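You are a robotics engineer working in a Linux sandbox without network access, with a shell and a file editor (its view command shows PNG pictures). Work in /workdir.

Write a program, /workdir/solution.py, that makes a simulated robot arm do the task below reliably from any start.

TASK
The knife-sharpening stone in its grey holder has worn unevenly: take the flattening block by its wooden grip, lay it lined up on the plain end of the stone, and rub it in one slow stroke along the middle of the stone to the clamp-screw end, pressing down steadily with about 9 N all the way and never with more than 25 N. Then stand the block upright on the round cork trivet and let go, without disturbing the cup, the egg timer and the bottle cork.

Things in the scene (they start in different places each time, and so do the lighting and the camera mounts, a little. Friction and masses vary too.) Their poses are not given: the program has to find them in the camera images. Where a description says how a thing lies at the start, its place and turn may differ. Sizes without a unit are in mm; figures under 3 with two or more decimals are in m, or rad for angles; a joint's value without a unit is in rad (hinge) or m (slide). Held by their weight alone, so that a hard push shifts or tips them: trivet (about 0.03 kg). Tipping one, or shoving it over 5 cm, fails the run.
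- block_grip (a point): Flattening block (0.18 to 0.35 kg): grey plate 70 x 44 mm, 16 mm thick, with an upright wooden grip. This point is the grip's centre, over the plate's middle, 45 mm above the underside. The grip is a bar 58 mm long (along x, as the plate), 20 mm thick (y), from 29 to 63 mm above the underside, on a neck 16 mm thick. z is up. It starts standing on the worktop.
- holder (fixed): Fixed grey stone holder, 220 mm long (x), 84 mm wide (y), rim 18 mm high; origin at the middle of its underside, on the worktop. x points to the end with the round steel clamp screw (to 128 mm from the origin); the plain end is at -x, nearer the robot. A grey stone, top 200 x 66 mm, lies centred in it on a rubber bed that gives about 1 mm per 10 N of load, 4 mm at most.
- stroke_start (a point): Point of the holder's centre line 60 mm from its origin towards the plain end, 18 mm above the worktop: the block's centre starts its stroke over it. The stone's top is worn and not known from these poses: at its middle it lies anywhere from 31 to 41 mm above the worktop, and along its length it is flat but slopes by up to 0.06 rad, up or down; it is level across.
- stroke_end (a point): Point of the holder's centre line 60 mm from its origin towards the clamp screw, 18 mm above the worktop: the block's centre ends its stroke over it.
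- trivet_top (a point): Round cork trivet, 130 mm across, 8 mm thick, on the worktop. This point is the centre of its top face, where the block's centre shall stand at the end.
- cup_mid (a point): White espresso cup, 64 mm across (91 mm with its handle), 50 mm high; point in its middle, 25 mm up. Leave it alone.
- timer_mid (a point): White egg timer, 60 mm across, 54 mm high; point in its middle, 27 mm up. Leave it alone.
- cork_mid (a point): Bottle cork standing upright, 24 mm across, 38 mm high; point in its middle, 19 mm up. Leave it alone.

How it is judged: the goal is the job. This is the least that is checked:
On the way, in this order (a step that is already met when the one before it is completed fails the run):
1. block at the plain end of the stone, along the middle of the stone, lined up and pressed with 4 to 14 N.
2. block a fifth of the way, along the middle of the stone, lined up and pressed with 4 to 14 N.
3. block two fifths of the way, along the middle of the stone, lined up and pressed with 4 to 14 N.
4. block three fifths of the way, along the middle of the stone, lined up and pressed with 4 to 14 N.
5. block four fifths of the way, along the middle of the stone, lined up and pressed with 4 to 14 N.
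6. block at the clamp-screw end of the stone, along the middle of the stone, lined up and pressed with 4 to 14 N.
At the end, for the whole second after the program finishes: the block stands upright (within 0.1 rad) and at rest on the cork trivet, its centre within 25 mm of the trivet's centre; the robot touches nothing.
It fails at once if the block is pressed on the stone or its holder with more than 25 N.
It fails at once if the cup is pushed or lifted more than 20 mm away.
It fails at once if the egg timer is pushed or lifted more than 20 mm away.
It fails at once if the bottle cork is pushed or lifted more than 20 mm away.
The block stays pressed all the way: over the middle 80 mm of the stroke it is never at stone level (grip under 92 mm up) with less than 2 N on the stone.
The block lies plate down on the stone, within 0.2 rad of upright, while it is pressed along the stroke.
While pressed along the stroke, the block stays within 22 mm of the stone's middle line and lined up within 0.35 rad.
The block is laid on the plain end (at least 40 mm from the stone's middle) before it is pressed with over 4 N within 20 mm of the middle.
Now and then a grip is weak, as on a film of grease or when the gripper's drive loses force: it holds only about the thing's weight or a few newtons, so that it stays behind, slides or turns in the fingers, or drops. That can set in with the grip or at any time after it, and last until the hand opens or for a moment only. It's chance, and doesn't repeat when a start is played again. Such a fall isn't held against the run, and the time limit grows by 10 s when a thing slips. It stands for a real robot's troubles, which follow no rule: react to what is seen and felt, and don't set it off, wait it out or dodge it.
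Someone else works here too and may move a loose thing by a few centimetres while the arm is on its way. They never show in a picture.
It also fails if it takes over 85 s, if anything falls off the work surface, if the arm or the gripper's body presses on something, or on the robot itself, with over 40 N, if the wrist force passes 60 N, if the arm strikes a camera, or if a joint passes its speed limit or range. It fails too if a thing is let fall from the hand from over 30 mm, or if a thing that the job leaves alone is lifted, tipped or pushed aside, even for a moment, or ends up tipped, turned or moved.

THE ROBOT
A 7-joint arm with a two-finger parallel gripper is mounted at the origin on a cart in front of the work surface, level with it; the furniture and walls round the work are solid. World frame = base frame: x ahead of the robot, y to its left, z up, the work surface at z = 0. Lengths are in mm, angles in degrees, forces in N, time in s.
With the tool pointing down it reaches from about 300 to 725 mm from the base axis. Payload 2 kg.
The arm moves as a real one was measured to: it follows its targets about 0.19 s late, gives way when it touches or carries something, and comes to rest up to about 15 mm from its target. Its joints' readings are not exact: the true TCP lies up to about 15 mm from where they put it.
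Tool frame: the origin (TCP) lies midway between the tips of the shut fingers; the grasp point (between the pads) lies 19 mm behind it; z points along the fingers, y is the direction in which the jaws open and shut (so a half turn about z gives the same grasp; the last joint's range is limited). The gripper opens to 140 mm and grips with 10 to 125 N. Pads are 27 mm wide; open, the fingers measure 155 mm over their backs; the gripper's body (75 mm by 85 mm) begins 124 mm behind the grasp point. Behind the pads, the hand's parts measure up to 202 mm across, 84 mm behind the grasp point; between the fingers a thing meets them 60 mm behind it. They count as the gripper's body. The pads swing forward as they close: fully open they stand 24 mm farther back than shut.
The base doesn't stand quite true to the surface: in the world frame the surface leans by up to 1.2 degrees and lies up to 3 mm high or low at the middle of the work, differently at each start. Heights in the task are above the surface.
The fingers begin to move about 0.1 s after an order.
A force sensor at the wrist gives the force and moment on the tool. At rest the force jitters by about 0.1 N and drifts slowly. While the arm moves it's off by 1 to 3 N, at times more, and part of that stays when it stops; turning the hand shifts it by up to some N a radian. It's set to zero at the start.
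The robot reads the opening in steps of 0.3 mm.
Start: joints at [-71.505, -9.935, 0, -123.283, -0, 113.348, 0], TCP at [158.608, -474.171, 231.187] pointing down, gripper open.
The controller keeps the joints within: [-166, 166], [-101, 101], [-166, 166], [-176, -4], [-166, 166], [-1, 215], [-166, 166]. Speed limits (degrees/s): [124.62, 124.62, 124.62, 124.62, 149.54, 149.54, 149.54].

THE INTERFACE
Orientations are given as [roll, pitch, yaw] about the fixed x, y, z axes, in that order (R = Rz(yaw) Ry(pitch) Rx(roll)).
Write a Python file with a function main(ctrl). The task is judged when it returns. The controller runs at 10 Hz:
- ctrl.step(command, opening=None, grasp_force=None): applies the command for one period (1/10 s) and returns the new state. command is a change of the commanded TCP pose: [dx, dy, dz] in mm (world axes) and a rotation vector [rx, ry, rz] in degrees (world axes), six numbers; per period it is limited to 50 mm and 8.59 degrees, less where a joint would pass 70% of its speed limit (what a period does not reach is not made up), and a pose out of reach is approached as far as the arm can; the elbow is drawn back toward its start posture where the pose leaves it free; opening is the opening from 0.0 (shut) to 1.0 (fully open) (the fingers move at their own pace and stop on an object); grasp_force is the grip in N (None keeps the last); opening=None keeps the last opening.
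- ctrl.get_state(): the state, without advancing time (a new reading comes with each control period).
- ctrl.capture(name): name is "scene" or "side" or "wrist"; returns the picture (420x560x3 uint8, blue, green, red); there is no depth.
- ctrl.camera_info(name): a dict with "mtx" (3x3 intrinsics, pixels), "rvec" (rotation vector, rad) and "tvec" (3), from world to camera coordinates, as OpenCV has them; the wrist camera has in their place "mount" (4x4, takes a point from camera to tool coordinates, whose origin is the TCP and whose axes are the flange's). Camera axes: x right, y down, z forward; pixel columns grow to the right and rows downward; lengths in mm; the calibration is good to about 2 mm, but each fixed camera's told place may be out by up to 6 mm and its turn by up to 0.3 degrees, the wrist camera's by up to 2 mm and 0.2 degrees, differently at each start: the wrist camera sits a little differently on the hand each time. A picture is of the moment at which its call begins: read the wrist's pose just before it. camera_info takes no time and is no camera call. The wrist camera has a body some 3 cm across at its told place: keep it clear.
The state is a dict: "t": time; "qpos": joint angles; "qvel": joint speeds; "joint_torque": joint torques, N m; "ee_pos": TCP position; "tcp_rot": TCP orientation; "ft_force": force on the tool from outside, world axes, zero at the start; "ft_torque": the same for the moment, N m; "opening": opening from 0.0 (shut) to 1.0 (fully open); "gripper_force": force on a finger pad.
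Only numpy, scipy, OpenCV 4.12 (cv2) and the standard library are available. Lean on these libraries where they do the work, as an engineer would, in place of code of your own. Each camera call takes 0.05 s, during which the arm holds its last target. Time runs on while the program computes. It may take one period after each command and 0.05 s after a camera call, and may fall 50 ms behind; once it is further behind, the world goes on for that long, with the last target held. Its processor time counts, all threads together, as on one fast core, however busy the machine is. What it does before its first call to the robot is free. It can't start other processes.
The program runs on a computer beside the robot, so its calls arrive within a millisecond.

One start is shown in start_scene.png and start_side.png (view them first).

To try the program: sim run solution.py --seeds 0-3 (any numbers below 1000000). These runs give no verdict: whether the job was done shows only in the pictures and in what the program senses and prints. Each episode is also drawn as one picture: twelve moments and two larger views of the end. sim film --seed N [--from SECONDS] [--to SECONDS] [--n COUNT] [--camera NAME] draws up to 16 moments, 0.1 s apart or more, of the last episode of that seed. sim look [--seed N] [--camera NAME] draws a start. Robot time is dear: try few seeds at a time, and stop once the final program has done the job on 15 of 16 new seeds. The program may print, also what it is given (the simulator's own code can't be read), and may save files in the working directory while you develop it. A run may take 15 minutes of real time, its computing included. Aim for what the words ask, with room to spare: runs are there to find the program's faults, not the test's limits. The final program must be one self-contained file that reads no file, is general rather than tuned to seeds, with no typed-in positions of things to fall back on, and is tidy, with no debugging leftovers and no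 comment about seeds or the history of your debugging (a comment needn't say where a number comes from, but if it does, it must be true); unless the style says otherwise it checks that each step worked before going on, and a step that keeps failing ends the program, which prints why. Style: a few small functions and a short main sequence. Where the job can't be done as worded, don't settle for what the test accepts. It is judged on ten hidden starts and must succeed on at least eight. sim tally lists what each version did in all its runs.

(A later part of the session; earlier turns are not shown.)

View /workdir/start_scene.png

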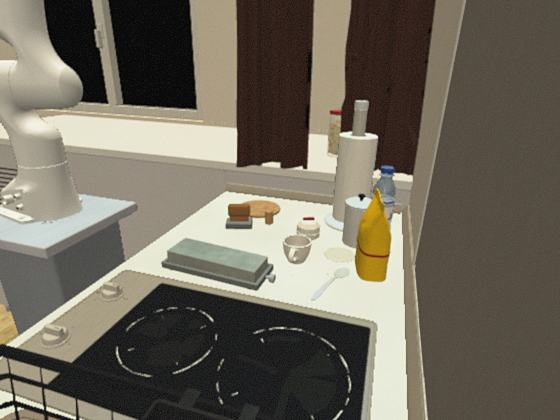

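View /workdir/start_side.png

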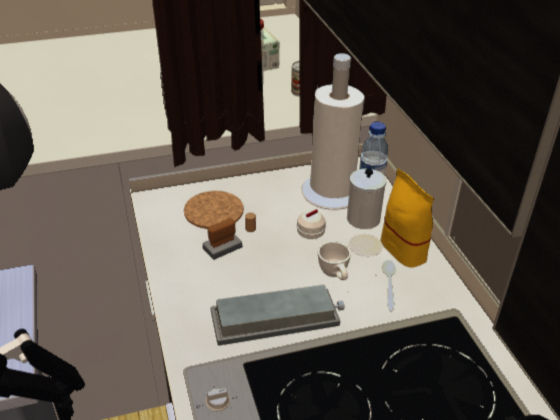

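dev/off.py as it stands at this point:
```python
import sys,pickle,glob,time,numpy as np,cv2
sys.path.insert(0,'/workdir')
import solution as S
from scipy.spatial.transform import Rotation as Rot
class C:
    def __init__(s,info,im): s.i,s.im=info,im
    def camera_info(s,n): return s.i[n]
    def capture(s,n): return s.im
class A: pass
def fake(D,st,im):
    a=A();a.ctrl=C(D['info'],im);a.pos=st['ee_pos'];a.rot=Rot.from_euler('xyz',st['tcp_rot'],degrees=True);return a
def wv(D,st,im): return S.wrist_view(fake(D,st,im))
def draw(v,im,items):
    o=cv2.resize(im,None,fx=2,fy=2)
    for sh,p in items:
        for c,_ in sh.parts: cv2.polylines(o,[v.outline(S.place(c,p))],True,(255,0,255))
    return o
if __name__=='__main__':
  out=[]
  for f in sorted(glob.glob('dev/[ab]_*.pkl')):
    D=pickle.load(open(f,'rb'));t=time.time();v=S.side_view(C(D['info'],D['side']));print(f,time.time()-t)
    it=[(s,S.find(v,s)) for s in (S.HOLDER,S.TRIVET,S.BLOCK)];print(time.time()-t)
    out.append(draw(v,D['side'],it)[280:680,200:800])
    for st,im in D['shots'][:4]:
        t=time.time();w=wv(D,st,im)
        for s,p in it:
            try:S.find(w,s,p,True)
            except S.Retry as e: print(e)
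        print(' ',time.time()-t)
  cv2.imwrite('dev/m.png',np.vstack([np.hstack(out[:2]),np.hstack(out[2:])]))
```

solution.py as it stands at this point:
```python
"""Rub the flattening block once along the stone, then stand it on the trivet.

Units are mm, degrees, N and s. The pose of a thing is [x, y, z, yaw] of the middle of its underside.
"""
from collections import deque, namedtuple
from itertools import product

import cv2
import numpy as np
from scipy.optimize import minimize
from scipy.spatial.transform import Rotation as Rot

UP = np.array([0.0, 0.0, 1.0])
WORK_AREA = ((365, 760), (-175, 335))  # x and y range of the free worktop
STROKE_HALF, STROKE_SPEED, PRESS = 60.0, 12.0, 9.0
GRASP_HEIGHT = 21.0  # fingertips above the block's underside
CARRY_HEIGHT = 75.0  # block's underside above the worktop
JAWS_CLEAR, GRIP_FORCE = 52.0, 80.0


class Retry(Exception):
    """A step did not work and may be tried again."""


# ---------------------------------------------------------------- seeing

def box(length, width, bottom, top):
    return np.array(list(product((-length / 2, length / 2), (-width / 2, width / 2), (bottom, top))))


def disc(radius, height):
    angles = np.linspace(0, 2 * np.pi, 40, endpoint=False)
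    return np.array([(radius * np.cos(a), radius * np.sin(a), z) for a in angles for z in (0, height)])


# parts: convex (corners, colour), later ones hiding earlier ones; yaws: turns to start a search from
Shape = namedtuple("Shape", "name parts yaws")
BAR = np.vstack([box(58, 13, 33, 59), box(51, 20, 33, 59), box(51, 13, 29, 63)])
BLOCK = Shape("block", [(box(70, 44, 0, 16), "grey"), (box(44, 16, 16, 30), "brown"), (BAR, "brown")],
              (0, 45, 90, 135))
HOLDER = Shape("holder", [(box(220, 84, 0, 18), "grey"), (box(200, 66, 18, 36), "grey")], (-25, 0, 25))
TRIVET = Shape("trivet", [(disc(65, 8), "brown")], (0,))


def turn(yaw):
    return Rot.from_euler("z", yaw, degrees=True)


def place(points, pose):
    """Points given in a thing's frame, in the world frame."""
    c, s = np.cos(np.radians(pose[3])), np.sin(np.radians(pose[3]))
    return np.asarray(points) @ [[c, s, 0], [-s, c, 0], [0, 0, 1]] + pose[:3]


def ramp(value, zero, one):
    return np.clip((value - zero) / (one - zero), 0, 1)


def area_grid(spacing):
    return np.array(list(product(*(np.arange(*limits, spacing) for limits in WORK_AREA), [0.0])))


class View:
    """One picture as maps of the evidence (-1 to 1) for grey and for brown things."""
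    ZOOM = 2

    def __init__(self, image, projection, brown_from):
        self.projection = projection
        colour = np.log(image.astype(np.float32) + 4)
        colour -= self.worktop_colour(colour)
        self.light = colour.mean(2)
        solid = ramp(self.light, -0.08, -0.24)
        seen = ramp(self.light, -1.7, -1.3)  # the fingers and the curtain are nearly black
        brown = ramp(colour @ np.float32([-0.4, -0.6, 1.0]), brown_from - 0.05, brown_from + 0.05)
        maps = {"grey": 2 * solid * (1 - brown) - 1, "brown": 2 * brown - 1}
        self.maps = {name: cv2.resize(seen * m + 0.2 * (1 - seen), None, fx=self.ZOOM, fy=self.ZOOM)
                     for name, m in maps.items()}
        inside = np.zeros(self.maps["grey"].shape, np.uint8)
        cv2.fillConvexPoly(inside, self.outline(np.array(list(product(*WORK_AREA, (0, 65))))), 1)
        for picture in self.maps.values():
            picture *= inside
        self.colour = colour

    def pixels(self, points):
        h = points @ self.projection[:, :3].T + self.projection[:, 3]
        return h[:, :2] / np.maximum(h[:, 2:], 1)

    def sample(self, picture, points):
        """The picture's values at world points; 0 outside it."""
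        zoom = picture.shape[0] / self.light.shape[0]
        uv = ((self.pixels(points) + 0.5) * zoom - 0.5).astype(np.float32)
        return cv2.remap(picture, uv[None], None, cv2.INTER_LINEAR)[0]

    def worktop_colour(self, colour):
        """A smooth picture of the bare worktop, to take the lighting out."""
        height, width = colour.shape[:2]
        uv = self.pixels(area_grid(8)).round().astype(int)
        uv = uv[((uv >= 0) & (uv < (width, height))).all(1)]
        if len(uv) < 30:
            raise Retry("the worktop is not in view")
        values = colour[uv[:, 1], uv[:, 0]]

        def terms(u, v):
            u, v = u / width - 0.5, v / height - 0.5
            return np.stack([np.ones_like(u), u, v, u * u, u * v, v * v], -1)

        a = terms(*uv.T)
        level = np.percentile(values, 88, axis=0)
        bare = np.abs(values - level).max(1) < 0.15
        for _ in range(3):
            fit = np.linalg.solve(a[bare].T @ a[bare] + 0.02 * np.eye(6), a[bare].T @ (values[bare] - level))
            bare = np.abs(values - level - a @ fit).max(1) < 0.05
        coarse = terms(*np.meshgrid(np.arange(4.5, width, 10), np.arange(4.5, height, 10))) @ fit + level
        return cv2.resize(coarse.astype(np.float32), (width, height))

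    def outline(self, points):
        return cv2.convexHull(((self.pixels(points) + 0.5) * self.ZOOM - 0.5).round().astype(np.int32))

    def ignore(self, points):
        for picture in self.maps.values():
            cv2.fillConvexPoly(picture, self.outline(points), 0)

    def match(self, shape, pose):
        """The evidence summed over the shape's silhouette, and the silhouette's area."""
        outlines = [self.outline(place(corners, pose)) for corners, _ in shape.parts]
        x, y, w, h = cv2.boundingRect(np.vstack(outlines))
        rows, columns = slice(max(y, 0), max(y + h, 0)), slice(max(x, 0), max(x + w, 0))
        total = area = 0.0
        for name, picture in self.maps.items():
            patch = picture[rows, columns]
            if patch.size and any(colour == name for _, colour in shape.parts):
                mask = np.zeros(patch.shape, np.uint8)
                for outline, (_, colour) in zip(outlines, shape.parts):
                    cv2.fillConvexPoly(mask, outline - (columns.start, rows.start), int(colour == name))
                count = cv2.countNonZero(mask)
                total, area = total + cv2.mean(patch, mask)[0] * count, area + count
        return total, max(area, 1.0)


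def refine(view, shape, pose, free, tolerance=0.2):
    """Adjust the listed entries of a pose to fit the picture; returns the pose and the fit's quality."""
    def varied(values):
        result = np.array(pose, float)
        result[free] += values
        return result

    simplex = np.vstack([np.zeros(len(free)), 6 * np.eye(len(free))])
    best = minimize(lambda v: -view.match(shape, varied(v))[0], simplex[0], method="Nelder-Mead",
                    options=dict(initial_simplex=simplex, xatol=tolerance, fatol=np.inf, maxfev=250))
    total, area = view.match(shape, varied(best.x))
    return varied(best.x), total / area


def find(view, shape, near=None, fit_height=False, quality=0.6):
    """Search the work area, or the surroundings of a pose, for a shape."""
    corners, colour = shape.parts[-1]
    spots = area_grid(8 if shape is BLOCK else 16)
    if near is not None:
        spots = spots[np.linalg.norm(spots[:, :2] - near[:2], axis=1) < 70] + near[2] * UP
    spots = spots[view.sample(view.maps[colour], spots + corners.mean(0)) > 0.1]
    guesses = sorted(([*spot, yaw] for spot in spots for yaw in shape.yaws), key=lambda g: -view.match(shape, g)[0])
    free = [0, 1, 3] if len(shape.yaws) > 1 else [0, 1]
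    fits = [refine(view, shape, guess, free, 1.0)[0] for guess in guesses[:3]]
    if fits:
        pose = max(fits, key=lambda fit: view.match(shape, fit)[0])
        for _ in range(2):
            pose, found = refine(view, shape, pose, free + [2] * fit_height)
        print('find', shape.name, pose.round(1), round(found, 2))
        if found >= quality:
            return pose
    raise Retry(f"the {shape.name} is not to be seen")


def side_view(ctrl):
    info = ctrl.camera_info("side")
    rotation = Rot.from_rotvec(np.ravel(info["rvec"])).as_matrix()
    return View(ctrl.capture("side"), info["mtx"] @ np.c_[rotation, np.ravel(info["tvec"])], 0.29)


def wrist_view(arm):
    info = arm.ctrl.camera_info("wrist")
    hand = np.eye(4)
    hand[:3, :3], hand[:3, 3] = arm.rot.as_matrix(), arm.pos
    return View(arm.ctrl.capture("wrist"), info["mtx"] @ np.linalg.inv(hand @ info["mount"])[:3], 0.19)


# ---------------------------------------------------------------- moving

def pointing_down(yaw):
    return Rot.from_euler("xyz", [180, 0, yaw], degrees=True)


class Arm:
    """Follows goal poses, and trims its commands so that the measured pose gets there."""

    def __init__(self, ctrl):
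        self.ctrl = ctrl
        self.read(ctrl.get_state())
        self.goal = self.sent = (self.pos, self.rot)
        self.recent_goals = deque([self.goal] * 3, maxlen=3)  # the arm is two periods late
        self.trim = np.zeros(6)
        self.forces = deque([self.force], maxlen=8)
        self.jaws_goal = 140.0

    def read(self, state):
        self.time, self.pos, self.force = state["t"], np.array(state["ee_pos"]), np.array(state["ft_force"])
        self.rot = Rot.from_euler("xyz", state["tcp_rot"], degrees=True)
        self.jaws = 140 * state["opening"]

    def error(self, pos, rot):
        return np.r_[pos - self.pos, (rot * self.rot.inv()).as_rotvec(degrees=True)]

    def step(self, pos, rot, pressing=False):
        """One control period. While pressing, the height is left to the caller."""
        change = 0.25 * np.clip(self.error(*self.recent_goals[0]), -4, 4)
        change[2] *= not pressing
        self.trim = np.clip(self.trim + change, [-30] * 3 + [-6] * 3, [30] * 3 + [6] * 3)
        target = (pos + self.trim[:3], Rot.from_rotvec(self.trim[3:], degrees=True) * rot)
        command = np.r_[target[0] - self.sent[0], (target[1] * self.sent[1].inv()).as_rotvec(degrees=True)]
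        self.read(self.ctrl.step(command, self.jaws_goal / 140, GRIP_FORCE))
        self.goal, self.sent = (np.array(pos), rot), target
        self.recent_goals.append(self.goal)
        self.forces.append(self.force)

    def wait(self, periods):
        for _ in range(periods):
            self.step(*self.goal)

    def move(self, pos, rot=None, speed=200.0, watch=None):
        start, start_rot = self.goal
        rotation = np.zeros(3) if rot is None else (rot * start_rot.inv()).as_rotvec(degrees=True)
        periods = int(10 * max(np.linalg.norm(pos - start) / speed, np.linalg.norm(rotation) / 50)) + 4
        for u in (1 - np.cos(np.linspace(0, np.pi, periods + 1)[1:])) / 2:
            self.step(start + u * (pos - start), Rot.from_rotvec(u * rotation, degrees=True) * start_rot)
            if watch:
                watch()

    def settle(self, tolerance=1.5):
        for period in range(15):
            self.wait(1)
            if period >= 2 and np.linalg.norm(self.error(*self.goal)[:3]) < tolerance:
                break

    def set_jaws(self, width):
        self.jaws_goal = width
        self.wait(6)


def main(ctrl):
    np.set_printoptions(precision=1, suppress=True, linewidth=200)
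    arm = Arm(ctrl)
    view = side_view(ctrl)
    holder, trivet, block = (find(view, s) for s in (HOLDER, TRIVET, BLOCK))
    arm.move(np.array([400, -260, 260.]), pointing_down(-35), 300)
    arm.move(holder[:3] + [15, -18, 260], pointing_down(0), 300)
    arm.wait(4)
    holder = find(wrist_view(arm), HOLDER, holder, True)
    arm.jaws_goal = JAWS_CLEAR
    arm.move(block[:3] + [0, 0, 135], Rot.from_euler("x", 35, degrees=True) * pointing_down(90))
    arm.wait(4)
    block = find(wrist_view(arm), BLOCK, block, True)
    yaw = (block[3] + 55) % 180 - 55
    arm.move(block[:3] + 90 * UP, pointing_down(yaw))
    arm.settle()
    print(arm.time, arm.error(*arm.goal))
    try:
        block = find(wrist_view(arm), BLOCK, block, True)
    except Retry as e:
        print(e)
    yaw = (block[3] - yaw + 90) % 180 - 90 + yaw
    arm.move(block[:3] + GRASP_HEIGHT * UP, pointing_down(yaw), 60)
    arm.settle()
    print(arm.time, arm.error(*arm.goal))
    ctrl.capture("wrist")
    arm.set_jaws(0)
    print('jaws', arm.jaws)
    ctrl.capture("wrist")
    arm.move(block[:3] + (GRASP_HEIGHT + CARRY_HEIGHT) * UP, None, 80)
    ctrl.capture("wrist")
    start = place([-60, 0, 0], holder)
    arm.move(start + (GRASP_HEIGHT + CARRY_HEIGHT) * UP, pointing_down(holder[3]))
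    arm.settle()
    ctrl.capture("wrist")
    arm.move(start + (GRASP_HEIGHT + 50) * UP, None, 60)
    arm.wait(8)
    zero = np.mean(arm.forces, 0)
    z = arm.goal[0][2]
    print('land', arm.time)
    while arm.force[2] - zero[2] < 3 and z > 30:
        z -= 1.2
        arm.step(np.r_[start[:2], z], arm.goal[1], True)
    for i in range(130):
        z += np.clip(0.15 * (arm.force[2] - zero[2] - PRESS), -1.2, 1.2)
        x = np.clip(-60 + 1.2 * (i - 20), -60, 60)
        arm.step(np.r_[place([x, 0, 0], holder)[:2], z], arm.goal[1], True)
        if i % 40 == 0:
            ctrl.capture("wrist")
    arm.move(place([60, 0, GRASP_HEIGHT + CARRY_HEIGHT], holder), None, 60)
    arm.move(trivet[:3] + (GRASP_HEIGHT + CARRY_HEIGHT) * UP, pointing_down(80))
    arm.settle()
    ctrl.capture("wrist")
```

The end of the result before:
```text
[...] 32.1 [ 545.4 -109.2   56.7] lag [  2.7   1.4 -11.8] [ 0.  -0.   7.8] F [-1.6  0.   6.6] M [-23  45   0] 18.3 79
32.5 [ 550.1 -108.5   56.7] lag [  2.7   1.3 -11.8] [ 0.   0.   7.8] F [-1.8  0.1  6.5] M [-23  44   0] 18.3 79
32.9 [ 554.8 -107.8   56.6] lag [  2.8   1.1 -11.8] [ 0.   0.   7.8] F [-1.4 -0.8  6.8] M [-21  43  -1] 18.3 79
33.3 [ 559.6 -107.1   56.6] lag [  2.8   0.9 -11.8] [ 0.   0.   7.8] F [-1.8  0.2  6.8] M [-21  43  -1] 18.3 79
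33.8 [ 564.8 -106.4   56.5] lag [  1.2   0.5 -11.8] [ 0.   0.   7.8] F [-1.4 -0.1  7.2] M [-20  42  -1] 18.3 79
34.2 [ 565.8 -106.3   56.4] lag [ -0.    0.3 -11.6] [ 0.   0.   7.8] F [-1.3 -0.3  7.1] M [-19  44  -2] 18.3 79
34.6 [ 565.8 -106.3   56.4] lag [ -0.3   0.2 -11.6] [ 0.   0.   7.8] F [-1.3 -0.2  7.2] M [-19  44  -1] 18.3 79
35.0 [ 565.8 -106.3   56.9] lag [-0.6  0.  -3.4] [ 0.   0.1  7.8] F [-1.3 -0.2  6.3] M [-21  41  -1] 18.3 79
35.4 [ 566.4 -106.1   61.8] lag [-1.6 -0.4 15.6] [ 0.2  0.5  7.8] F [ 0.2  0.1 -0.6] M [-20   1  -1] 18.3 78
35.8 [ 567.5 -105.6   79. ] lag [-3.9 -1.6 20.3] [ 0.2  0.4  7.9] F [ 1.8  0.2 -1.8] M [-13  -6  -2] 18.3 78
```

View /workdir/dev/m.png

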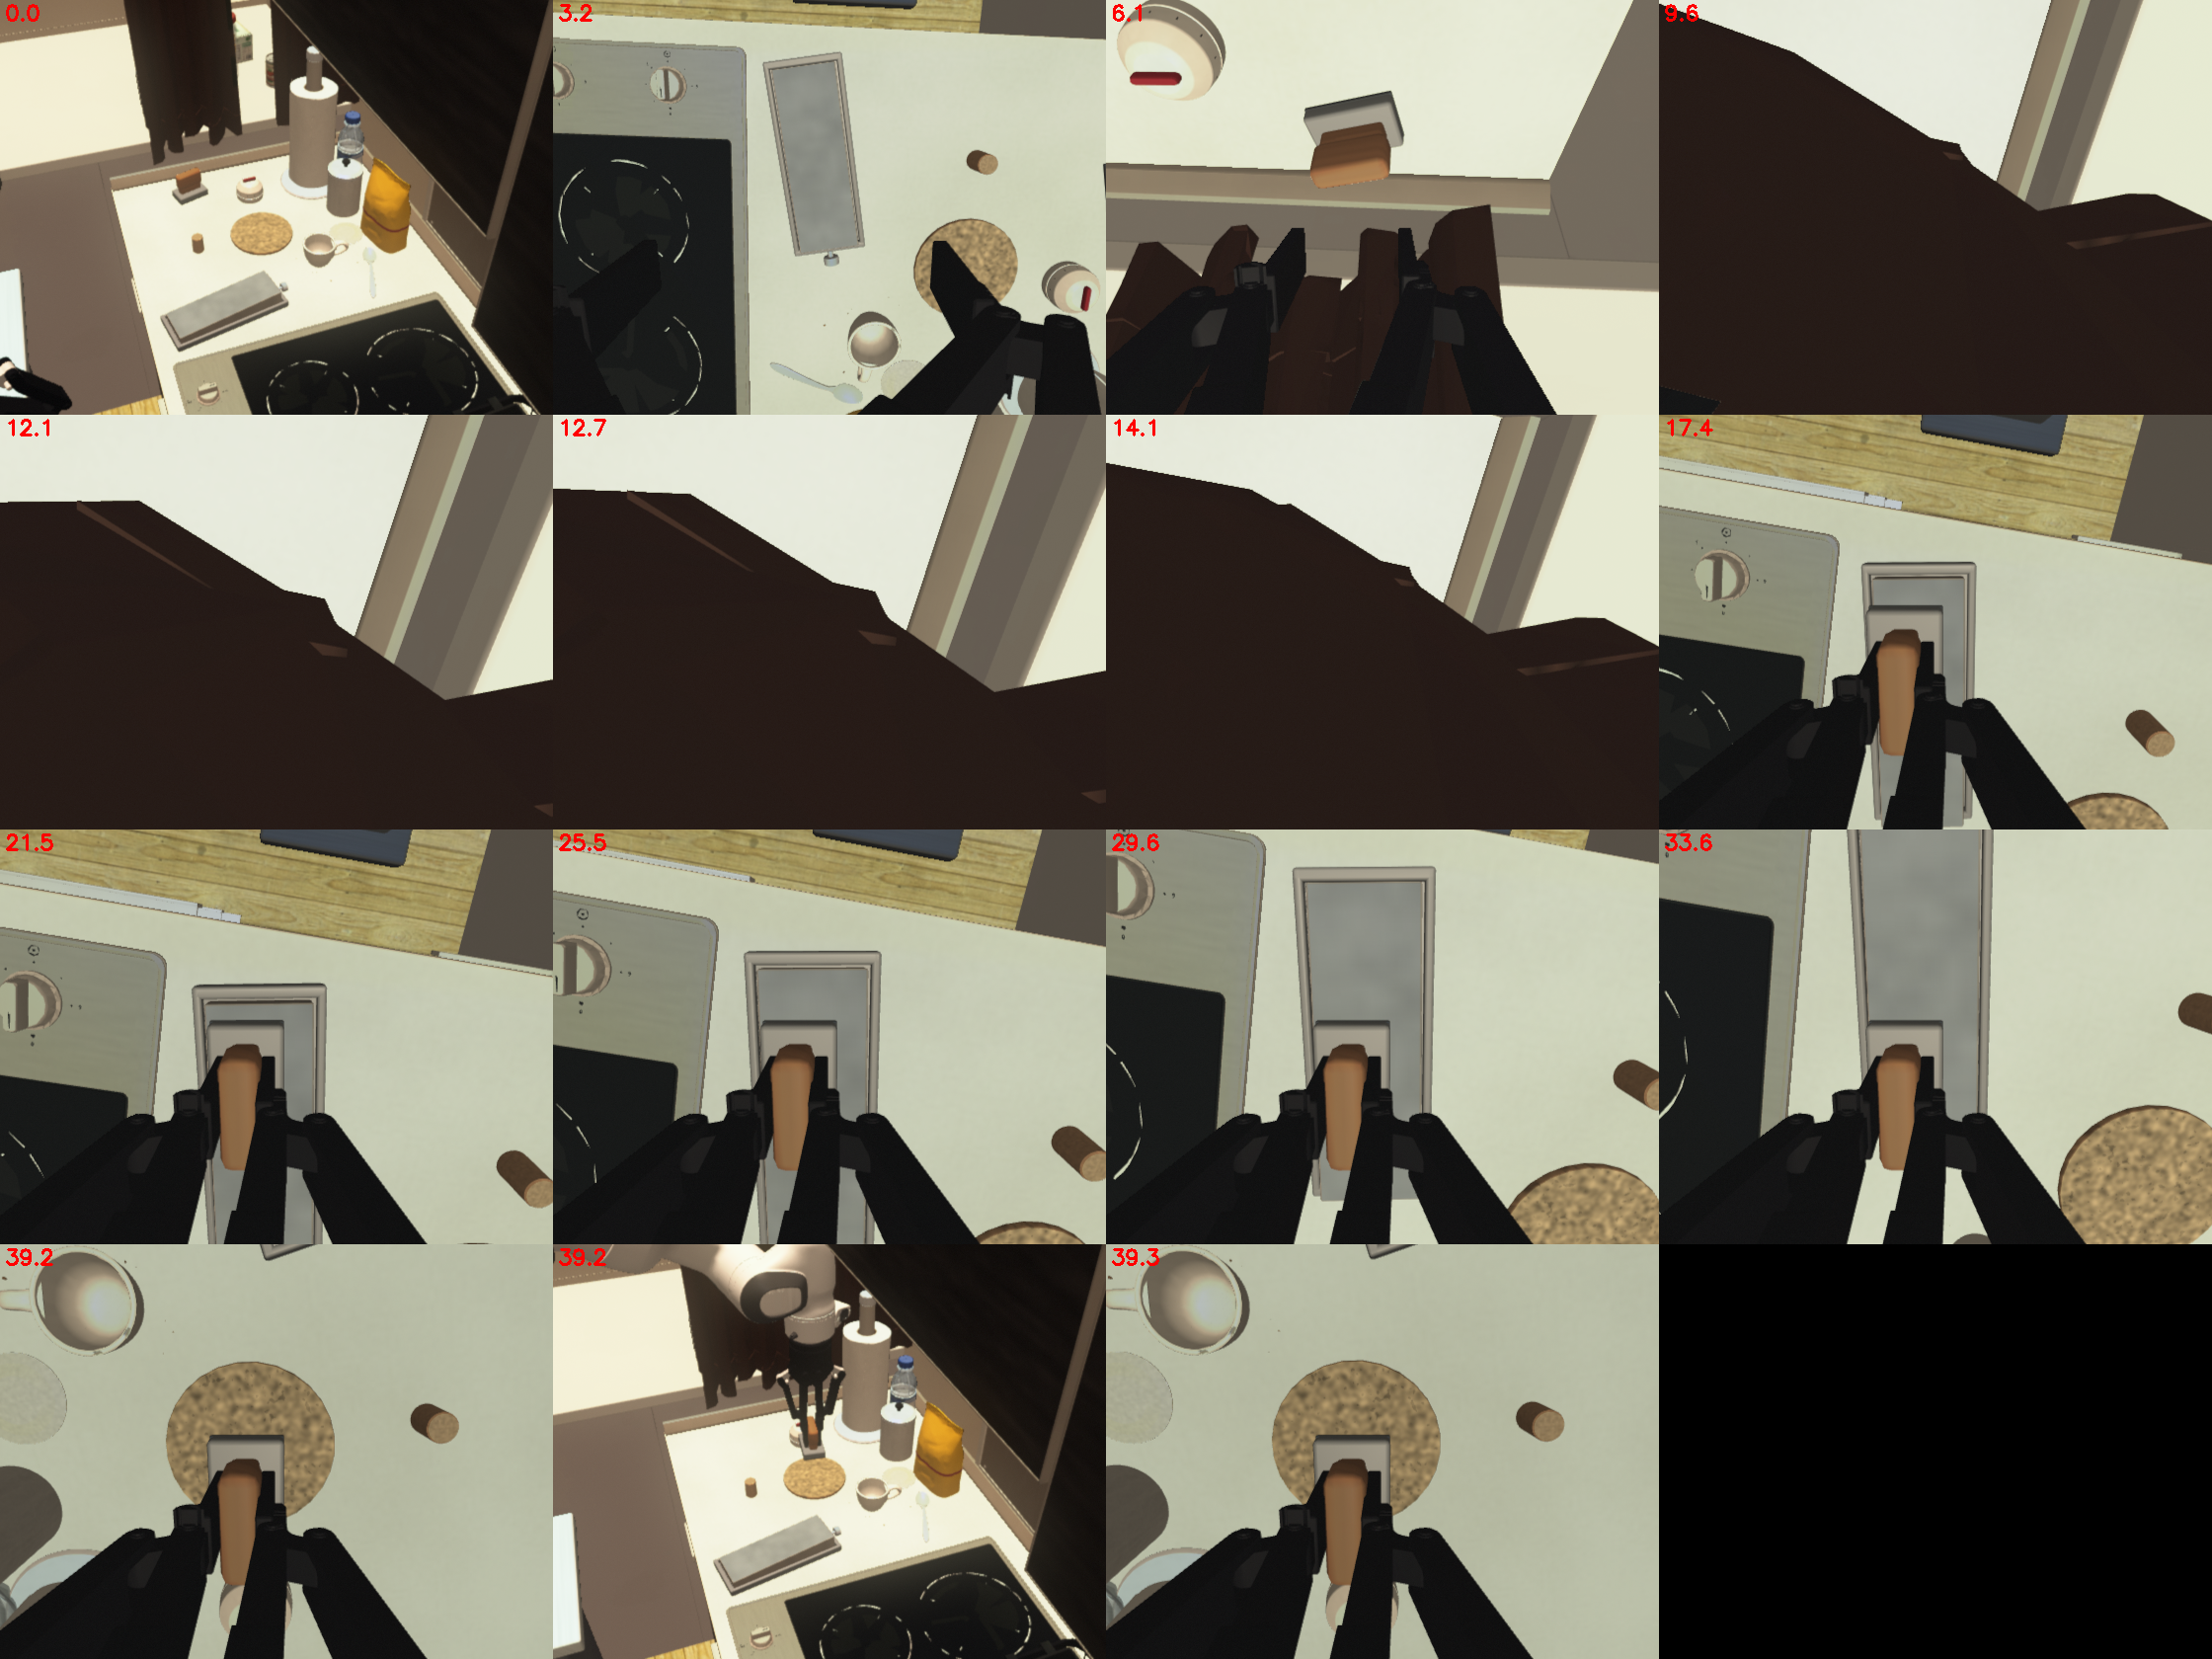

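```bash
cd /workdir; cat > solution.py <<'E'
"""Rub the flattening block once along the stone, then stand it on the trivet.

Units are mm, degrees, N and s. A thing's pose is [x, y, z, yaw] of the middle of its underside.
The side camera finds things roughly; the wrist camera then measures them from close by, which
cancels most of the error in the arm's own readings.
"""
from collections import deque, namedtuple
from dataclasses import dataclass
from itertools import product

import cv2
import numpy as np
from scipy.optimize import minimize
from scipy.spatial.transform import Rotation as Rot
from scipy.stats import theilslopes

UP = np.array([0.0, 0.0, 1.0])
WORK_AREA = ((360, 760), (-175, 335))  # x and y range of the worktop between the hob and the walls
ASIDE = np.array([400.0, -260.0, 260.0])  # hand position that leaves the side camera a free view
STROKE_HALF, STROKE_SPEED, PRESS = 60.0, 12.0, 9.0
GRASP_HEIGHT = 23.0  # fingertips above the block's underside
CARRY_HEIGHT = 75.0  # block's underside above the worktop: clears the stone, the cup and the timer
JAWS_CLEAR, JAWS_LOOSE, GRIP_FORCE = 52.0, 30.0, 80.0
TRIES = 4


class Retry(Exception):
    """A step did not work and may be tried again."""


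class Slipped(Retry):
    """The grip is bad: the block has to be set down and taken anew."""


class GiveUp(Exception):
    """The job cannot be finished."""


# ---------------------------------------------------------------- shapes

def box(length, width, bottom, top):
    return np.array(list(product((-length / 2, length / 2), (-width / 2, width / 2), (bottom, top))))


def disc(radius, height):
    angles = np.linspace(0, 2 * np.pi, 40, endpoint=False)
    return np.array([(radius * np.cos(a), radius * np.sin(a), z) for a in angles for z in (0, height)])


# parts: convex (corners, colour) pairs, later ones hiding earlier ones; yaws: turns a search starts from
Shape = namedtuple("Shape", "name parts yaws")
BAR = np.vstack([box(58, 13, 33, 59), box(51, 20, 33, 59), box(51, 13, 29, 63)])
BLOCK = Shape("block", [(box(70, 44, 0, 16), "grey"), (box(44, 16, 16, 30), "brown"), (BAR, "brown")],
              (0, 45, 90, 135))
HOLDER = Shape("holder", [(box(220, 84, 0, 18), "grey"), (box(200, 66, 18, 36), "grey")], (-25, 0, 25))
TRIVET = Shape("trivet", [(disc(65, 8), "brown")], (0,))


def place(points, pose):
    """Points given in a thing's frame, in the world frame."""
    c, s = np.cos(np.radians(pose[3])), np.sin(np.radians(pose[3]))
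    return np.asarray(points) @ [[c, s, 0], [-s, c, 0], [0, 0, 1]] + pose[:3]


def relative(points, pose):
    """World points in a thing's frame."""
    return place(np.asarray(points) - pose[:3], [0, 0, 0, -pose[3]])


@dataclass
class Scene:
    holder: np.ndarray
    trivet: np.ndarray
    block: np.ndarray
    stone_height: float  # of its top at the middle
    stone_slope: float  # rise per mm towards the clamp screw
    held: bool = False
    offset: float = 0.0  # of the held block's centre from the fingers, along its grip

    def stone_top(self, along):
        return self.holder[2] + self.stone_height + self.stone_slope * along

    def on_stone(self, points):
        return (np.abs(relative(points, self.holder)[..., :2]) < (100, 33)).all(-1)

    def support(self, points):
        """The height at which a block would stand at these places."""
        return np.where(self.on_stone(points), self.stone_top(relative(points, self.holder)[..., 0]), 0.0)


# ---------------------------------------------------------------- seeing

def ramp(value, zero, one):
    return np.clip((value - zero) / (one - zero), 0, 1)


def area_grid(spacing):
    x, y = np.meshgrid(*(np.arange(*limits, spacing, dtype=float) for limits in WORK_AREA))
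    return np.c_[x.ravel(), y.ravel(), np.zeros(x.size)]


class View:
    """One picture, as maps of the evidence (-1 to 1) for grey and for brown things in the work area."""
    ZOOM = 2

    def __init__(self, image, projection, brown_from):
        self.projection = projection
        colour = np.log(image.astype(np.float32) + 4)
        colour -= self.worktop_colour(colour)
        self.light = colour.mean(2)
        self.brown = ramp(colour @ np.float32([-0.4, -0.6, 1.0]), brown_from - 0.05, brown_from + 0.05)
        solid = ramp(self.light, -0.08, -0.24)
        seen = ramp(self.light, -1.7, -1.3)  # the fingers and the curtain are nearly black
        inside = np.zeros(np.multiply(self.light.shape, self.ZOOM), np.float32)
        cv2.fillConvexPoly(inside, self.outline(np.array(list(product(*WORK_AREA, (0, 65))))), 1)
        self.maps = {name: inside * cv2.resize(seen * (2 * share - 1) + 0.2 * (1 - seen), inside.shape[::-1])
                     for name, share in (("grey", solid * (1 - self.brown)), ("brown", self.brown))}

    def pixels(self, points):
        h = points @ self.projection[:, :3].T + self.projection[:, 3]
        return h[..., :2] / np.maximum(h[..., 2:], 1)

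    def sample(self, picture, points):
        """The picture's values at an array of world points; 0 outside it."""
        uv = self.pixels(points).astype(np.float32).reshape(1, -1, 2)
        return cv2.remap(picture, uv, None, cv2.INTER_LINEAR).reshape(points.shape[:-1])

    def worktop_colour(self, colour):
        """A smooth picture of the bare worktop, to take the lighting out."""
        height, width = colour.shape[:2]
        uv = self.pixels(area_grid(8)).round().astype(int)
        uv = uv[((uv >= 0) & (uv < (width, height))).all(1)]
        uv = uv[colour[uv[:, 1], uv[:, 0]].mean(1) > np.log(100)]
        if len(uv) < 100:
            raise Retry("the worktop is not in view")
        values = colour[uv[:, 1], uv[:, 0]]

        def terms(u, v):
            u, v = u / width - 0.5, v / height - 0.5
            return np.stack([np.ones_like(u), u, v, u * u, u * v, v * v], -1)

        a = terms(*uv.T)
        level = np.percentile(values, 75, axis=0)
        bare = np.abs(values - level).max(1) < 0.15
        for _ in range(3):
            fit = np.linalg.solve(a[bare].T @ a[bare] + 0.02 * np.eye(6), a[bare].T @ (values[bare] - level))
            bare = np.abs(values - level - a @ fit).max(1) < 0.05
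        coarse = terms(*np.meshgrid(np.arange(4.5, width, 10), np.arange(4.5, height, 10))) @ fit + level
        return cv2.resize(coarse.astype(np.float32), (width, height))

    def outline(self, points):
        return cv2.convexHull(((self.pixels(points) + 0.5) * self.ZOOM - 0.5).round().astype(np.int32))

    def ignore(self, points):
        for picture in self.maps.values():
            cv2.fillConvexPoly(picture, self.outline(points), 0)

    def match(self, shape, pose):
        """The evidence summed over the shape's silhouette, and the silhouette's area."""
        outlines = [self.outline(place(corners, pose)) for corners, _ in shape.parts]
        x, y, w, h = cv2.boundingRect(np.vstack(outlines))
        rows, columns = slice(max(y, 0), max(y + h, 0)), slice(max(x, 0), max(x + w, 0))
        total = area = 0.0
        for name, picture in self.maps.items():
            patch = picture[rows, columns]
            if patch.size and any(colour == name for _, colour in shape.parts):
                mask = np.zeros(patch.shape, np.uint8)
                for outline, (_, colour) in zip(outlines, shape.parts):
                    cv2.fillConvexPoly(mask, outline - (columns.start, rows.start), int(colour == name))
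                count = cv2.countNonZero(mask)
                total, area = total + cv2.mean(patch, mask)[0] * count, area + count
        return total, max(area, 1.0)


def side_view(ctrl):
    info = ctrl.camera_info("side")
    rotation = Rot.from_rotvec(np.ravel(info["rvec"])).as_matrix()
    return View(ctrl.capture("side"), info["mtx"] @ np.c_[rotation, np.ravel(info["tvec"])], 0.29)


def wrist_view(arm):
    info = arm.ctrl.camera_info("wrist")
    hand = np.eye(4)
    hand[:3, :3], hand[:3, 3] = arm.rot.as_matrix(), arm.pos
    return View(arm.ctrl.capture("wrist"), info["mtx"] @ np.linalg.inv(hand @ info["mount"])[:3], 0.19)


def refine(view, shape, pose, free, step=6.0, tolerance=0.2):
    """Adjust the listed entries of a pose, by at most five steps, to fit the picture."""
    def varied(values):
        result = np.array(pose, float)
        result[free] += values
        return result

    simplex = np.vstack([np.zeros(len(free)), step * np.eye(len(free))])
    best = minimize(lambda values: -view.match(shape, varied(values))[0], simplex[0], method="Nelder-Mead",
                    bounds=[(-5 * step, 5 * step)] * len(free),
                    options=dict(initial_simplex=simplex, xatol=tolerance, fatol=np.inf, maxfev=200))
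    return varied(best.x)


def checked(view, shape, pose, least):
    total, area = view.match(shape, pose)
    print('   fit', shape.name, pose.round(1), round(total / area, 2))  # DEV
    if total / area < least:
        raise Retry(f"the {shape.name} is not to be seen")
    return pose


def find(view, shape, near=None, support=None, least=0.5):
    """Search the work area, or 80 mm round a pose, for a shape standing on the worktop or on a support."""
    spots = area_grid(8 if shape is BLOCK else 16)
    if support:
        spots[:, 2] = support(spots)
    wanted = view.sample(view.maps[shape.parts[-1][1]][::View.ZOOM, ::View.ZOOM],
                         spots + shape.parts[-1][0].mean(0)) >= 0
    if near is not None:
        wanted &= np.linalg.norm(spots[:, :2] - near[:2], axis=1) < 80
    guesses = [[*spot, yaw] for spot in spots[wanted] for yaw in shape.yaws]
    if not guesses:
        raise Retry(f"the {shape.name} is not to be seen")

    def misfit(pose):
        return -view.match(shape, pose)[0]

    free = [0, 1, 3] if len(shape.yaws) > 1 else [0, 1]
    pose = min((refine(view, shape, guess, free, 6, 1) for guess in sorted(guesses, key=misfit)[:4]), key=misfit)
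    return checked(view, shape, refine(view, shape, pose, free), least)


def with_height(view, shape, pose):
    """The pose with its height fitted too, which a close view gives by the thing's apparent size."""
    for _ in range(2):
        pose = refine(view, shape, pose, [0, 1, 2, 3], 3, 0.1)
    print('   height', shape.name, pose.round(1))  # DEV
    return pose


def stone_profile(view, holder):
    """Height and slope of the stone's top, from its near edge and the holder's foot in the side view."""
    along = np.arange(-88.0, 89.0, 4.0)

    def edge(side, heights, brightening):
        points = np.array([[(x, side, z) for z in heights] for x in along])
        light = cv2.GaussianBlur(view.sample(view.light, place(points, holder)), (9, 3), 0)
        found = heights[np.argmax(brightening * np.gradient(np.exp(light), axis=1), axis=1)]
        return np.array(theilslopes(found, along, method="joint")[:2])

    slope, height = edge(-33, np.arange(19, 53, 0.25), 1) - edge(-42, np.arange(-8, 8, 0.25), -1)
    print('   stone', round(height, 1), round(slope, 3))  # DEV
    return float(np.clip(height, 31, 41)), float(np.clip(slope, -0.06, 0.06))


def grip_offset(view, arm):
    """Where the held block sits along its grip, read from the grip's near end; None if that is hidden.

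    A block that sinks or turns in the fingers changes this reading too.
    """
    along = np.arange(0, -60, -0.25)
    points = np.array([(x, y, GRASP_HEIGHT - 30) for y in (-2, 0, 2) for x in along])
    strip = (arm.rot.apply(points) + arm.pos).reshape(3, -1, 3)
    brown, light = view.sample(view.brown, strip).mean(0), view.sample(view.light, strip).mean(0)
    end = np.argmax(brown < 0.5)
    if light[:end + 8].min() < -1.75 or brown.min() >= 0.5:
        return None
    return along[end] + 28


def view_past_block(arm, scene):
    """A wrist view with the held block left out, and that block's offset in the fingers."""
    view = wrist_view(arm)
    block = box(76, 50, 0, 66) * (1, 1, -1) + (scene.offset, 0, GRASP_HEIGHT)
    view.ignore(arm.rot.apply(block) + arm.pos)
    return view, grip_offset(view, arm)


# ---------------------------------------------------------------- moving

def pointing_down(yaw, slope=0.0):
    return Rot.from_euler("xyz", [180, -np.degrees(slope), yaw], degrees=True)


class Arm:
    """Follows goal poses, and trims its commands so that the measured pose gets there."""

    def __init__(self, ctrl):
        self.ctrl = ctrl
        self.forces = deque(maxlen=6)
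        self.read(ctrl.get_state())
        self.goal = self.sent = (self.pos, self.rot)
        self.recent_goals = deque([self.goal] * 3, maxlen=3)  # the arm is two periods late
        self.trim = np.zeros(6)
        self.jaws_goal = self.jaws
        self.zero = 0.0

    def read(self, state):
        self.time, self.pos, self.jaws = state["t"], np.array(state["ee_pos"]), 140 * state["opening"]
        self.rot = Rot.from_euler("xyz", state["tcp_rot"], degrees=True)
        self.forces.append(state["ft_force"][2])

    def tare(self):
        self.zero = np.mean(self.forces)

    def push(self):
        """The upward force on the hand since the last tare."""
        return (self.forces[-1] + self.forces[-2]) / 2 - self.zero

    def error(self, pos, rot):
        return np.r_[pos - self.pos, (rot * self.rot.inv()).as_rotvec(degrees=True)]

    def step(self, pos, rot, trim=1):
        """One control period; trim says which of the six axes are free to be trimmed."""
        change = 0.25 * np.clip(self.error(*self.recent_goals[0]), -4, 4) * trim
        limit = np.array([30, 30, 30, 6, 6, 6])
        self.trim = np.clip(self.trim + change, -limit, limit)
        target = (pos + self.trim[:3], Rot.from_rotvec(self.trim[3:], degrees=True) * rot)
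        command = np.r_[target[0] - self.sent[0], (target[1] * self.sent[1].inv()).as_rotvec(degrees=True)]
        self.read(self.ctrl.step(command, min(self.jaws_goal / 140, 1.0), GRIP_FORCE))
        self.goal, self.sent = (np.array(pos), rot), target
        self.recent_goals.append(self.goal)

    def wait(self, periods, trim=1):
        for _ in range(periods):
            self.step(*self.goal, trim)

    def move(self, pos, rot=None, speed=180.0, watch=None):
        start, start_rot = self.goal
        rotation = np.zeros(3) if rot is None else (rot * start_rot.inv()).as_rotvec(degrees=True)
        periods = int(10 * max(np.linalg.norm(pos - start) / speed, np.linalg.norm(rotation) / 42)) + 4
        for u in (1 - np.cos(np.linspace(0, np.pi, periods + 1)[1:])) / 2:
            self.step(start + u * (pos - start), Rot.from_rotvec(u * rotation, degrees=True) * start_rot)
            if watch:
                watch(self)

    def rise_to(self, height, watch=None):
        """Go straight up from where the hand really is."""
        self.trim[2] += self.goal[0][2] - self.pos[2]
        self.goal = (np.r_[self.goal[0][:2], self.pos[2]], self.goal[1])
        self.recent_goals.extend([self.goal] * 3)
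        self.move(np.r_[self.goal[0][:2], max(height, self.pos[2])], speed=70, watch=watch)
        self.settle(4, watch)

    def settle(self, tolerance=1.5, watch=None):
        for period in range(12):
            self.wait(1)
            if watch:
                watch(self)
            if period >= 2 and np.linalg.norm(self.error(*self.goal)[:3]) < tolerance:
                break

    def set_jaws(self, width):
        self.jaws_goal = width
        self.wait(5, trim=0)

    def touch_down(self, lowest, watch=None):
        """Lower the hand slowly until it is carried by something."""
        self.tare()
        while self.push() < 3.5:
            if self.pos[2] < lowest:
                raise Retry("nothing was felt under the block")
            self.step(self.goal[0] - 1.5 * UP, self.goal[1], KEEP_HEIGHT)
            if watch:
                watch(self)


KEEP_HEIGHT = np.array([1, 1, 0, 1, 1, 1])  # trim for a hand whose height is set by what it touches


def holding(arm):
    return 14 < arm.jaws < 24


def check_held(arm):
    if not holding(arm):
        raise Slipped("the block is not in the fingers")


def check_clear(arm):
    if arm.push() > 7:
        raise Retry("the fingers met something on the way down")


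def check_offset(scene, offset):
    """Take in a new reading of the held block's place, unless it shows a slip."""
    if offset is not None:
        print('   offset', offset, scene.offset)  # DEV
        if abs(offset) > 10:
            raise Slipped("the block sits badly in the fingers")
        scene.offset = offset


# ---------------------------------------------------------------- the job

def survey(arm):
    """Find everything with the side camera, then measure the holder from above."""
    view = side_view(arm.ctrl)
    holder, trivet, block = (find(view, shape, least=0.4) for shape in (HOLDER, TRIVET, BLOCK))
    scene = Scene(holder, trivet, block, *stone_profile(view, holder))
    arm.move(ASIDE, pointing_down(-35), 280)
    arm.move(holder[:3] + (25, -18, 260), pointing_down(0), 280)
    arm.wait(4)
    view = wrist_view(arm)
    scene.holder = with_height(view, HOLDER, find(view, HOLDER, holder))
    return scene


def measure_block(arm, scene, least):
    view = wrist_view(arm)
    block = find(view, BLOCK, scene.block, scene.support, least)
    # On the stone the grey plate has no outline to tell its height by.
    scene.block = block if scene.on_stone(block[:3]) else with_height(view, BLOCK, block)


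def sight_block(arm, scene):
    """Measure the block from a slant, as the curtain may hide it from above."""
    arm.jaws_goal = JAWS_CLEAR
    arm.move(scene.block[:3] + 135 * UP, Rot.from_euler("x", 35, degrees=True) * pointing_down(90))
    arm.wait(4)
    try:
        measure_block(arm, scene, 0.6)
    except Retry:
        arm.move(ASIDE, pointing_down(0), 280)
        scene.block = find(side_view(arm.ctrl), BLOCK, support=scene.support)
        raise


def pick(arm, scene):
    """Take the block by its grip and lift it."""
    sight_block(arm, scene)
    yaw = (scene.block[3] + 55) % 180 - 55
    arm.move(scene.block[:3] + 95 * UP, pointing_down(yaw))
    arm.settle()
    try:
        measure_block(arm, scene, 0.7)
    except Retry:
        print("No view of the block from above; going by the slanted view.")
    yaw += (scene.block[3] - yaw + 90) % 180 - 90
    rot = pointing_down(yaw, scene.stone_slope * scene.on_stone(scene.block[:3]))
    if np.linalg.norm(scene.block[:2] - arm.pos[:2]) > 5:
        arm.move(scene.block[:3] + 90 * UP, rot, 80)
        arm.settle(3)
    arm.tare()
    arm.move(scene.block[:3] + GRASP_HEIGHT * UP, rot, 50, check_clear)
    arm.settle(1.5, check_clear)
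    arm.set_jaws(0)
    print('   grasp', round(arm.time, 1), arm.error(*arm.goal).round(1), round(arm.jaws, 1))  # DEV
    if not holding(arm):
        raise Retry(f"the fingers closed to {arm.jaws:.0f} mm, not on the grip")
    scene.held, scene.offset = True, 0.0
    lift(arm, scene)


def seen_offset(arm):
    try:
        return grip_offset(wrist_view(arm), arm)
    except Retry:
        return None


def lift(arm, scene):
    """Raise the block to carrying height and check that it came along."""
    before = seen_offset(arm)
    arm.rise_to(GRASP_HEIGHT + CARRY_HEIGHT, check_held)
    after = seen_offset(arm)
    if None not in (before, after) and abs(after - before) > 2:
        raise Slipped("the block slid in the fingers as it was lifted")
    check_offset(scene, after)


def let_go(arm, scene):
    """Set the block down if it is in the fingers, open them and rise clear of it."""
    scene.block = np.r_[arm.pos[:2], scene.support(arm.pos), 0.0]
    if scene.held and holding(arm):
        arm.wait(5)
        arm.touch_down(0, check_held)
    arm.set_jaws(JAWS_CLEAR)
    scene.held = False
    arm.rise_to(scene.block[2] + 110)


def on_stroke(scene, along, height):
    """The hand's pose that puts the block's centre over a point of the stone's centre line."""
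    pos = place([along - scene.offset, 0, 0], scene.holder)
    return np.r_[pos[:2], height], pointing_down(scene.holder[3], scene.stone_slope)


def lay_on_stone(arm, scene):
    """Carry the block to the plain end of the stone and lay it down there, lined up."""
    touching = scene.stone_top(-STROKE_HALF) + GRASP_HEIGHT
    for height in (GRASP_HEIGHT + CARRY_HEIGHT, touching + 15):
        arm.move(*on_stroke(scene, -STROKE_HALF, height), 150, check_held)
        arm.settle(2, check_held)
        view, offset = view_past_block(arm, scene)
        check_offset(scene, offset)
        scene.holder = checked(view, HOLDER, refine(view, HOLDER, scene.holder, [0, 1, 3], 4), 0.2)
    arm.move(*on_stroke(scene, -STROKE_HALF, touching + 12), 40, check_held)
    arm.settle(1, check_held)
    arm.touch_down(touching - 15, check_held)
    print('   touch', round(arm.time, 1), round(arm.pos[2] - touching, 1))  # DEV


def press(arm, scene, along, rise=0.0):
    """One period of force control with the block at a place along the stone."""
    height = arm.goal[0][2] + rise + np.clip(0.3 * (arm.push() - PRESS), -1.5, 3)
    arm.step(*on_stroke(scene, along, height), KEEP_HEIGHT)
    if arm.push() > 20 or arm.pos[2] < scene.stone_top(along) + GRASP_HEIGHT - 25:
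        raise GiveUp("the pressure on the stone could not be held")


def regrip_pressing(arm, scene, along):
    """Open and close the fingers while their tips keep the plate pressed on the stone."""
    print("The block slid during the stroke; gripping it anew.")
    for width in (0, JAWS_LOOSE, 0):
        arm.jaws_goal = width
        for _ in range(5):
            press(arm, scene, along)


def track(arm, scene, along):
    """Update the holder's pose from a new picture; returns the block's offset in the fingers."""
    view, offset = view_past_block(arm, scene)
    plain_end_in_view = along < 15
    seen = refine(view, HOLDER, scene.holder, [0, 1, 3] if plain_end_in_view else [1], 1.5, 0.3)
    scene.holder += 0.3 * (seen - scene.holder)
    print('   T', round(arm.time, 1), round(along), relative(arm.pos, seen).round(1) + [scene.offset, 0, 0], round(seen[3], 1), offset, round(arm.push(), 1))  # DEV
    return scene.offset if offset is None else offset


def stroke(arm, scene):
    """Rub the block to the clamp-screw end, advancing only while the pressure is right."""
    along, gripped_at, deadline = -STROKE_HALF, scene.offset, arm.time + 30
    period, steady = 0.0, 0
    while arm.time < deadline:
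        before = arm.time
        offset = track(arm, scene, along)
        along, scene.offset = along + offset - scene.offset, offset
        if abs(offset - gripped_at) > 5:
            regrip_pressing(arm, scene, along)
            gripped_at, period, steady = offset, 0.0, 0
            continue
        steady = steady + 1 if abs(arm.push() - PRESS) < 2.5 else 0
        advance = min(STROKE_SPEED * period, STROKE_HALF - along) if steady > 3 else 0.0
        along += advance
        press(arm, scene, along, scene.stone_slope * advance)
        period = min(arm.time - before, 0.2)
        reached = relative(arm.pos, scene.holder)[0] + scene.offset
        if steady > 3 and along > STROKE_HALF - 0.5 and reached > STROKE_HALF - 1.5:
            return
    raise GiveUp("the stroke did not get to the clamp-screw end")


def rub(arm, scene):
    lay_on_stone(arm, scene)
    stroke(arm, scene)


def over_trivet(scene, height):
    """The hand's pose over the trivet, turned so that its camera stays clear of the curtain."""
    yaw = 80
    return np.r_[place([-scene.offset, 0, 0], np.r_[scene.trivet[:3], yaw])[:2], height], pointing_down(yaw)


def put_away(arm, scene):
    """Stand the block on the middle of the trivet, let go, and check where it stands."""
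    lift(arm, scene)
    for height in (CARRY_HEIGHT, CARRY_HEIGHT, 28):
        arm.move(*over_trivet(scene, GRASP_HEIGHT + height), 150, check_held)
        arm.settle(3, check_held)
        view, offset = view_past_block(arm, scene)
        check_offset(scene, offset)
        scene.trivet = find(view, TRIVET, scene.trivet, least=0.25)
    arm.move(*over_trivet(scene, GRASP_HEIGHT + 24), 60, check_held)
    let_go(arm, scene)
    view = wrist_view(arm)
    scene.block = find(view, BLOCK, scene.block, lambda spots: 8.0)
    view.ignore(place(box(76, 50, 0, 66), scene.block))
    scene.trivet = find(view, TRIVET, scene.trivet, least=0.25)
    miss = np.linalg.norm(scene.block[:2] - scene.trivet[:2])
    if miss > 15:
        raise Retry(f"the block stands {miss:.0f} mm from the trivet's centre")
    print(f"Done: the block stands {miss:.0f} mm from the trivet's centre.")


def with_block(arm, scene, task):
    """Do a task with the block in hand, taking the block up again after a mishap."""
    for _ in range(TRIES):
        try:
            if not scene.held:
                pick(arm, scene)
            return task(arm, scene)
        except Retry as trouble:
            print(f"At {arm.time:.1f} s: {trouble}.")
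            if isinstance(trouble, Slipped) or not scene.held:
                let_go(arm, scene)
    raise GiveUp(f"{task.__name__} failed {TRIES} times")


def main(ctrl):
    arm = Arm(ctrl)
    try:
        scene = survey(arm)
        with_block(arm, scene, rub)
        with_block(arm, scene, put_away)
    except (Retry, GiveUp) as reason:
        print(f"Stopped: {reason}.")
E
cat > dev/o2.py <<'E'
from off import *
np.set_printoptions(suppress=True)
for f in sorted(glob.glob('dev/[abr]_*.pkl')):
    D=pickle.load(open(f,'rb'));print(f);v=S.side_view(C(D['info'],D['side'] if 'side' in D else D['shots'][0][2]))
    t=time.time();it=[S.find(v,s) for s in (S.HOLDER,S.TRIVET,S.BLOCK)];S.stone_profile(v,it[0]);print(time.time()-t)
    if '/r_' in f:
        print('qv',np.abs([l[1]['qvel'] for l in D['log']]).max(0),[D['log'][i][1]['t'] for i in np.abs([l[1]['qvel'] for l in D['log']]).argmax(0)])
        for n,st,im in D['shots'][5:]:
            if n=='wrist':
                a=fake(D,st,im);t=time.time();print(st['t'],S.seen_offset(a),time.time()-t)
E
OMP_NUM_THREADS=1 python3 dev/o2.py
```

```text
dev/a_57763.pkl
   fit holder [609.    6.8   0.   13.5] 0.93
   fit trivet [442.6 130.9   0.    0. ] 0.84
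   fit block [650.8 225.2   0.   41.1] 0.77
   stone 34.7 -0.055
0.4619295597076416
dev/a_58248.pkl
   fit holder [574.  -39.9   0.  -13.6] 0.92
   fit trivet [492.6 213.5   0.    0. ] 0.86
   fit block [617.8 231.5   0.   97.7] 0.71
   stone 33.4 0.023
0.4418826103210449
dev/a_58518.pkl
   fit holder [493.6 -46.4   0.    4.1] 0.82
   fit trivet [611. 149.   0.   0.] 0.81
   fit block [488.9  75.9   0.   91.5] 0.68
   stone 27.7 -0.043
0.43222546577453613
dev/b_59215.pkl
   fit holder [487.4 -54.    0.  -15.3] 0.83
   fit trivet [556.6 238.    0.    0. ] 0.77
   fit block [567.3  87.9   0.   95. ] 0.82
   stone 27.1 0.0
0.4055771827697754
dev/r_57762.pkl
   fit holder [498.  -60.3   0.   -9.2] 0.74
   fit trivet [642.7 127.2   0.    0. ] 0.81
   fit block [474.4 116.1   0.  120.9] 0.66
   stone 25.0 0.055
0.43152356147766113
qv [25.79068424 16.81075588 17.73336208 30.22489104 51.99243468 22.30511929
 79.70004917] [2.325, 5.25, 4.55, 4.25, 6.95, 4.15, 4.65]
10.15 2.75 0.01740860939025879
11.5 2.75 0.014899492263793945
15.15 2.75 0.015078544616699219
19.5 2.75 0.015000343322753906
23.55 2.75 0.015352725982666016
27.6 2.75 0.015568017959594727
31.65 2.75 0.01535654067993164
37.6 2.75 0.01705455780029297
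37.7 2.75 0.015139579772949219
dev/r_59258.pkl
   fit holder [ 504.2 -100.3    0.    10.4] 0.85
   fit trivet [636.7  88.8   0.    0. ] 0.63
   fit block [527.2 269.7   0.   18. ] 0.82
   stone 28.5 0.061
0.4672260284423828
qv [ 25.21235741  22.69692191  17.82730674  29.67504283  50.67440368
  26.13412223 104.73954875] [1.2167, 15.2417, 1.1167, 15.2417, 7.3167, 7.8167, 7.2167]
12.7417 None 0.016658782958984375
14.0917 None 0.015009880065917969
17.4417 7.75 0.015316247940063477
21.4917 7.75 0.015184640884399414
25.5417 7.75 0.01569509506225586
29.5917 7.75 0.01696920394897461
33.6417 7.75 0.016529321670532227
39.1917 7.75 0.016686677932739258
39.2917 7.75 0.01675271987915039
```

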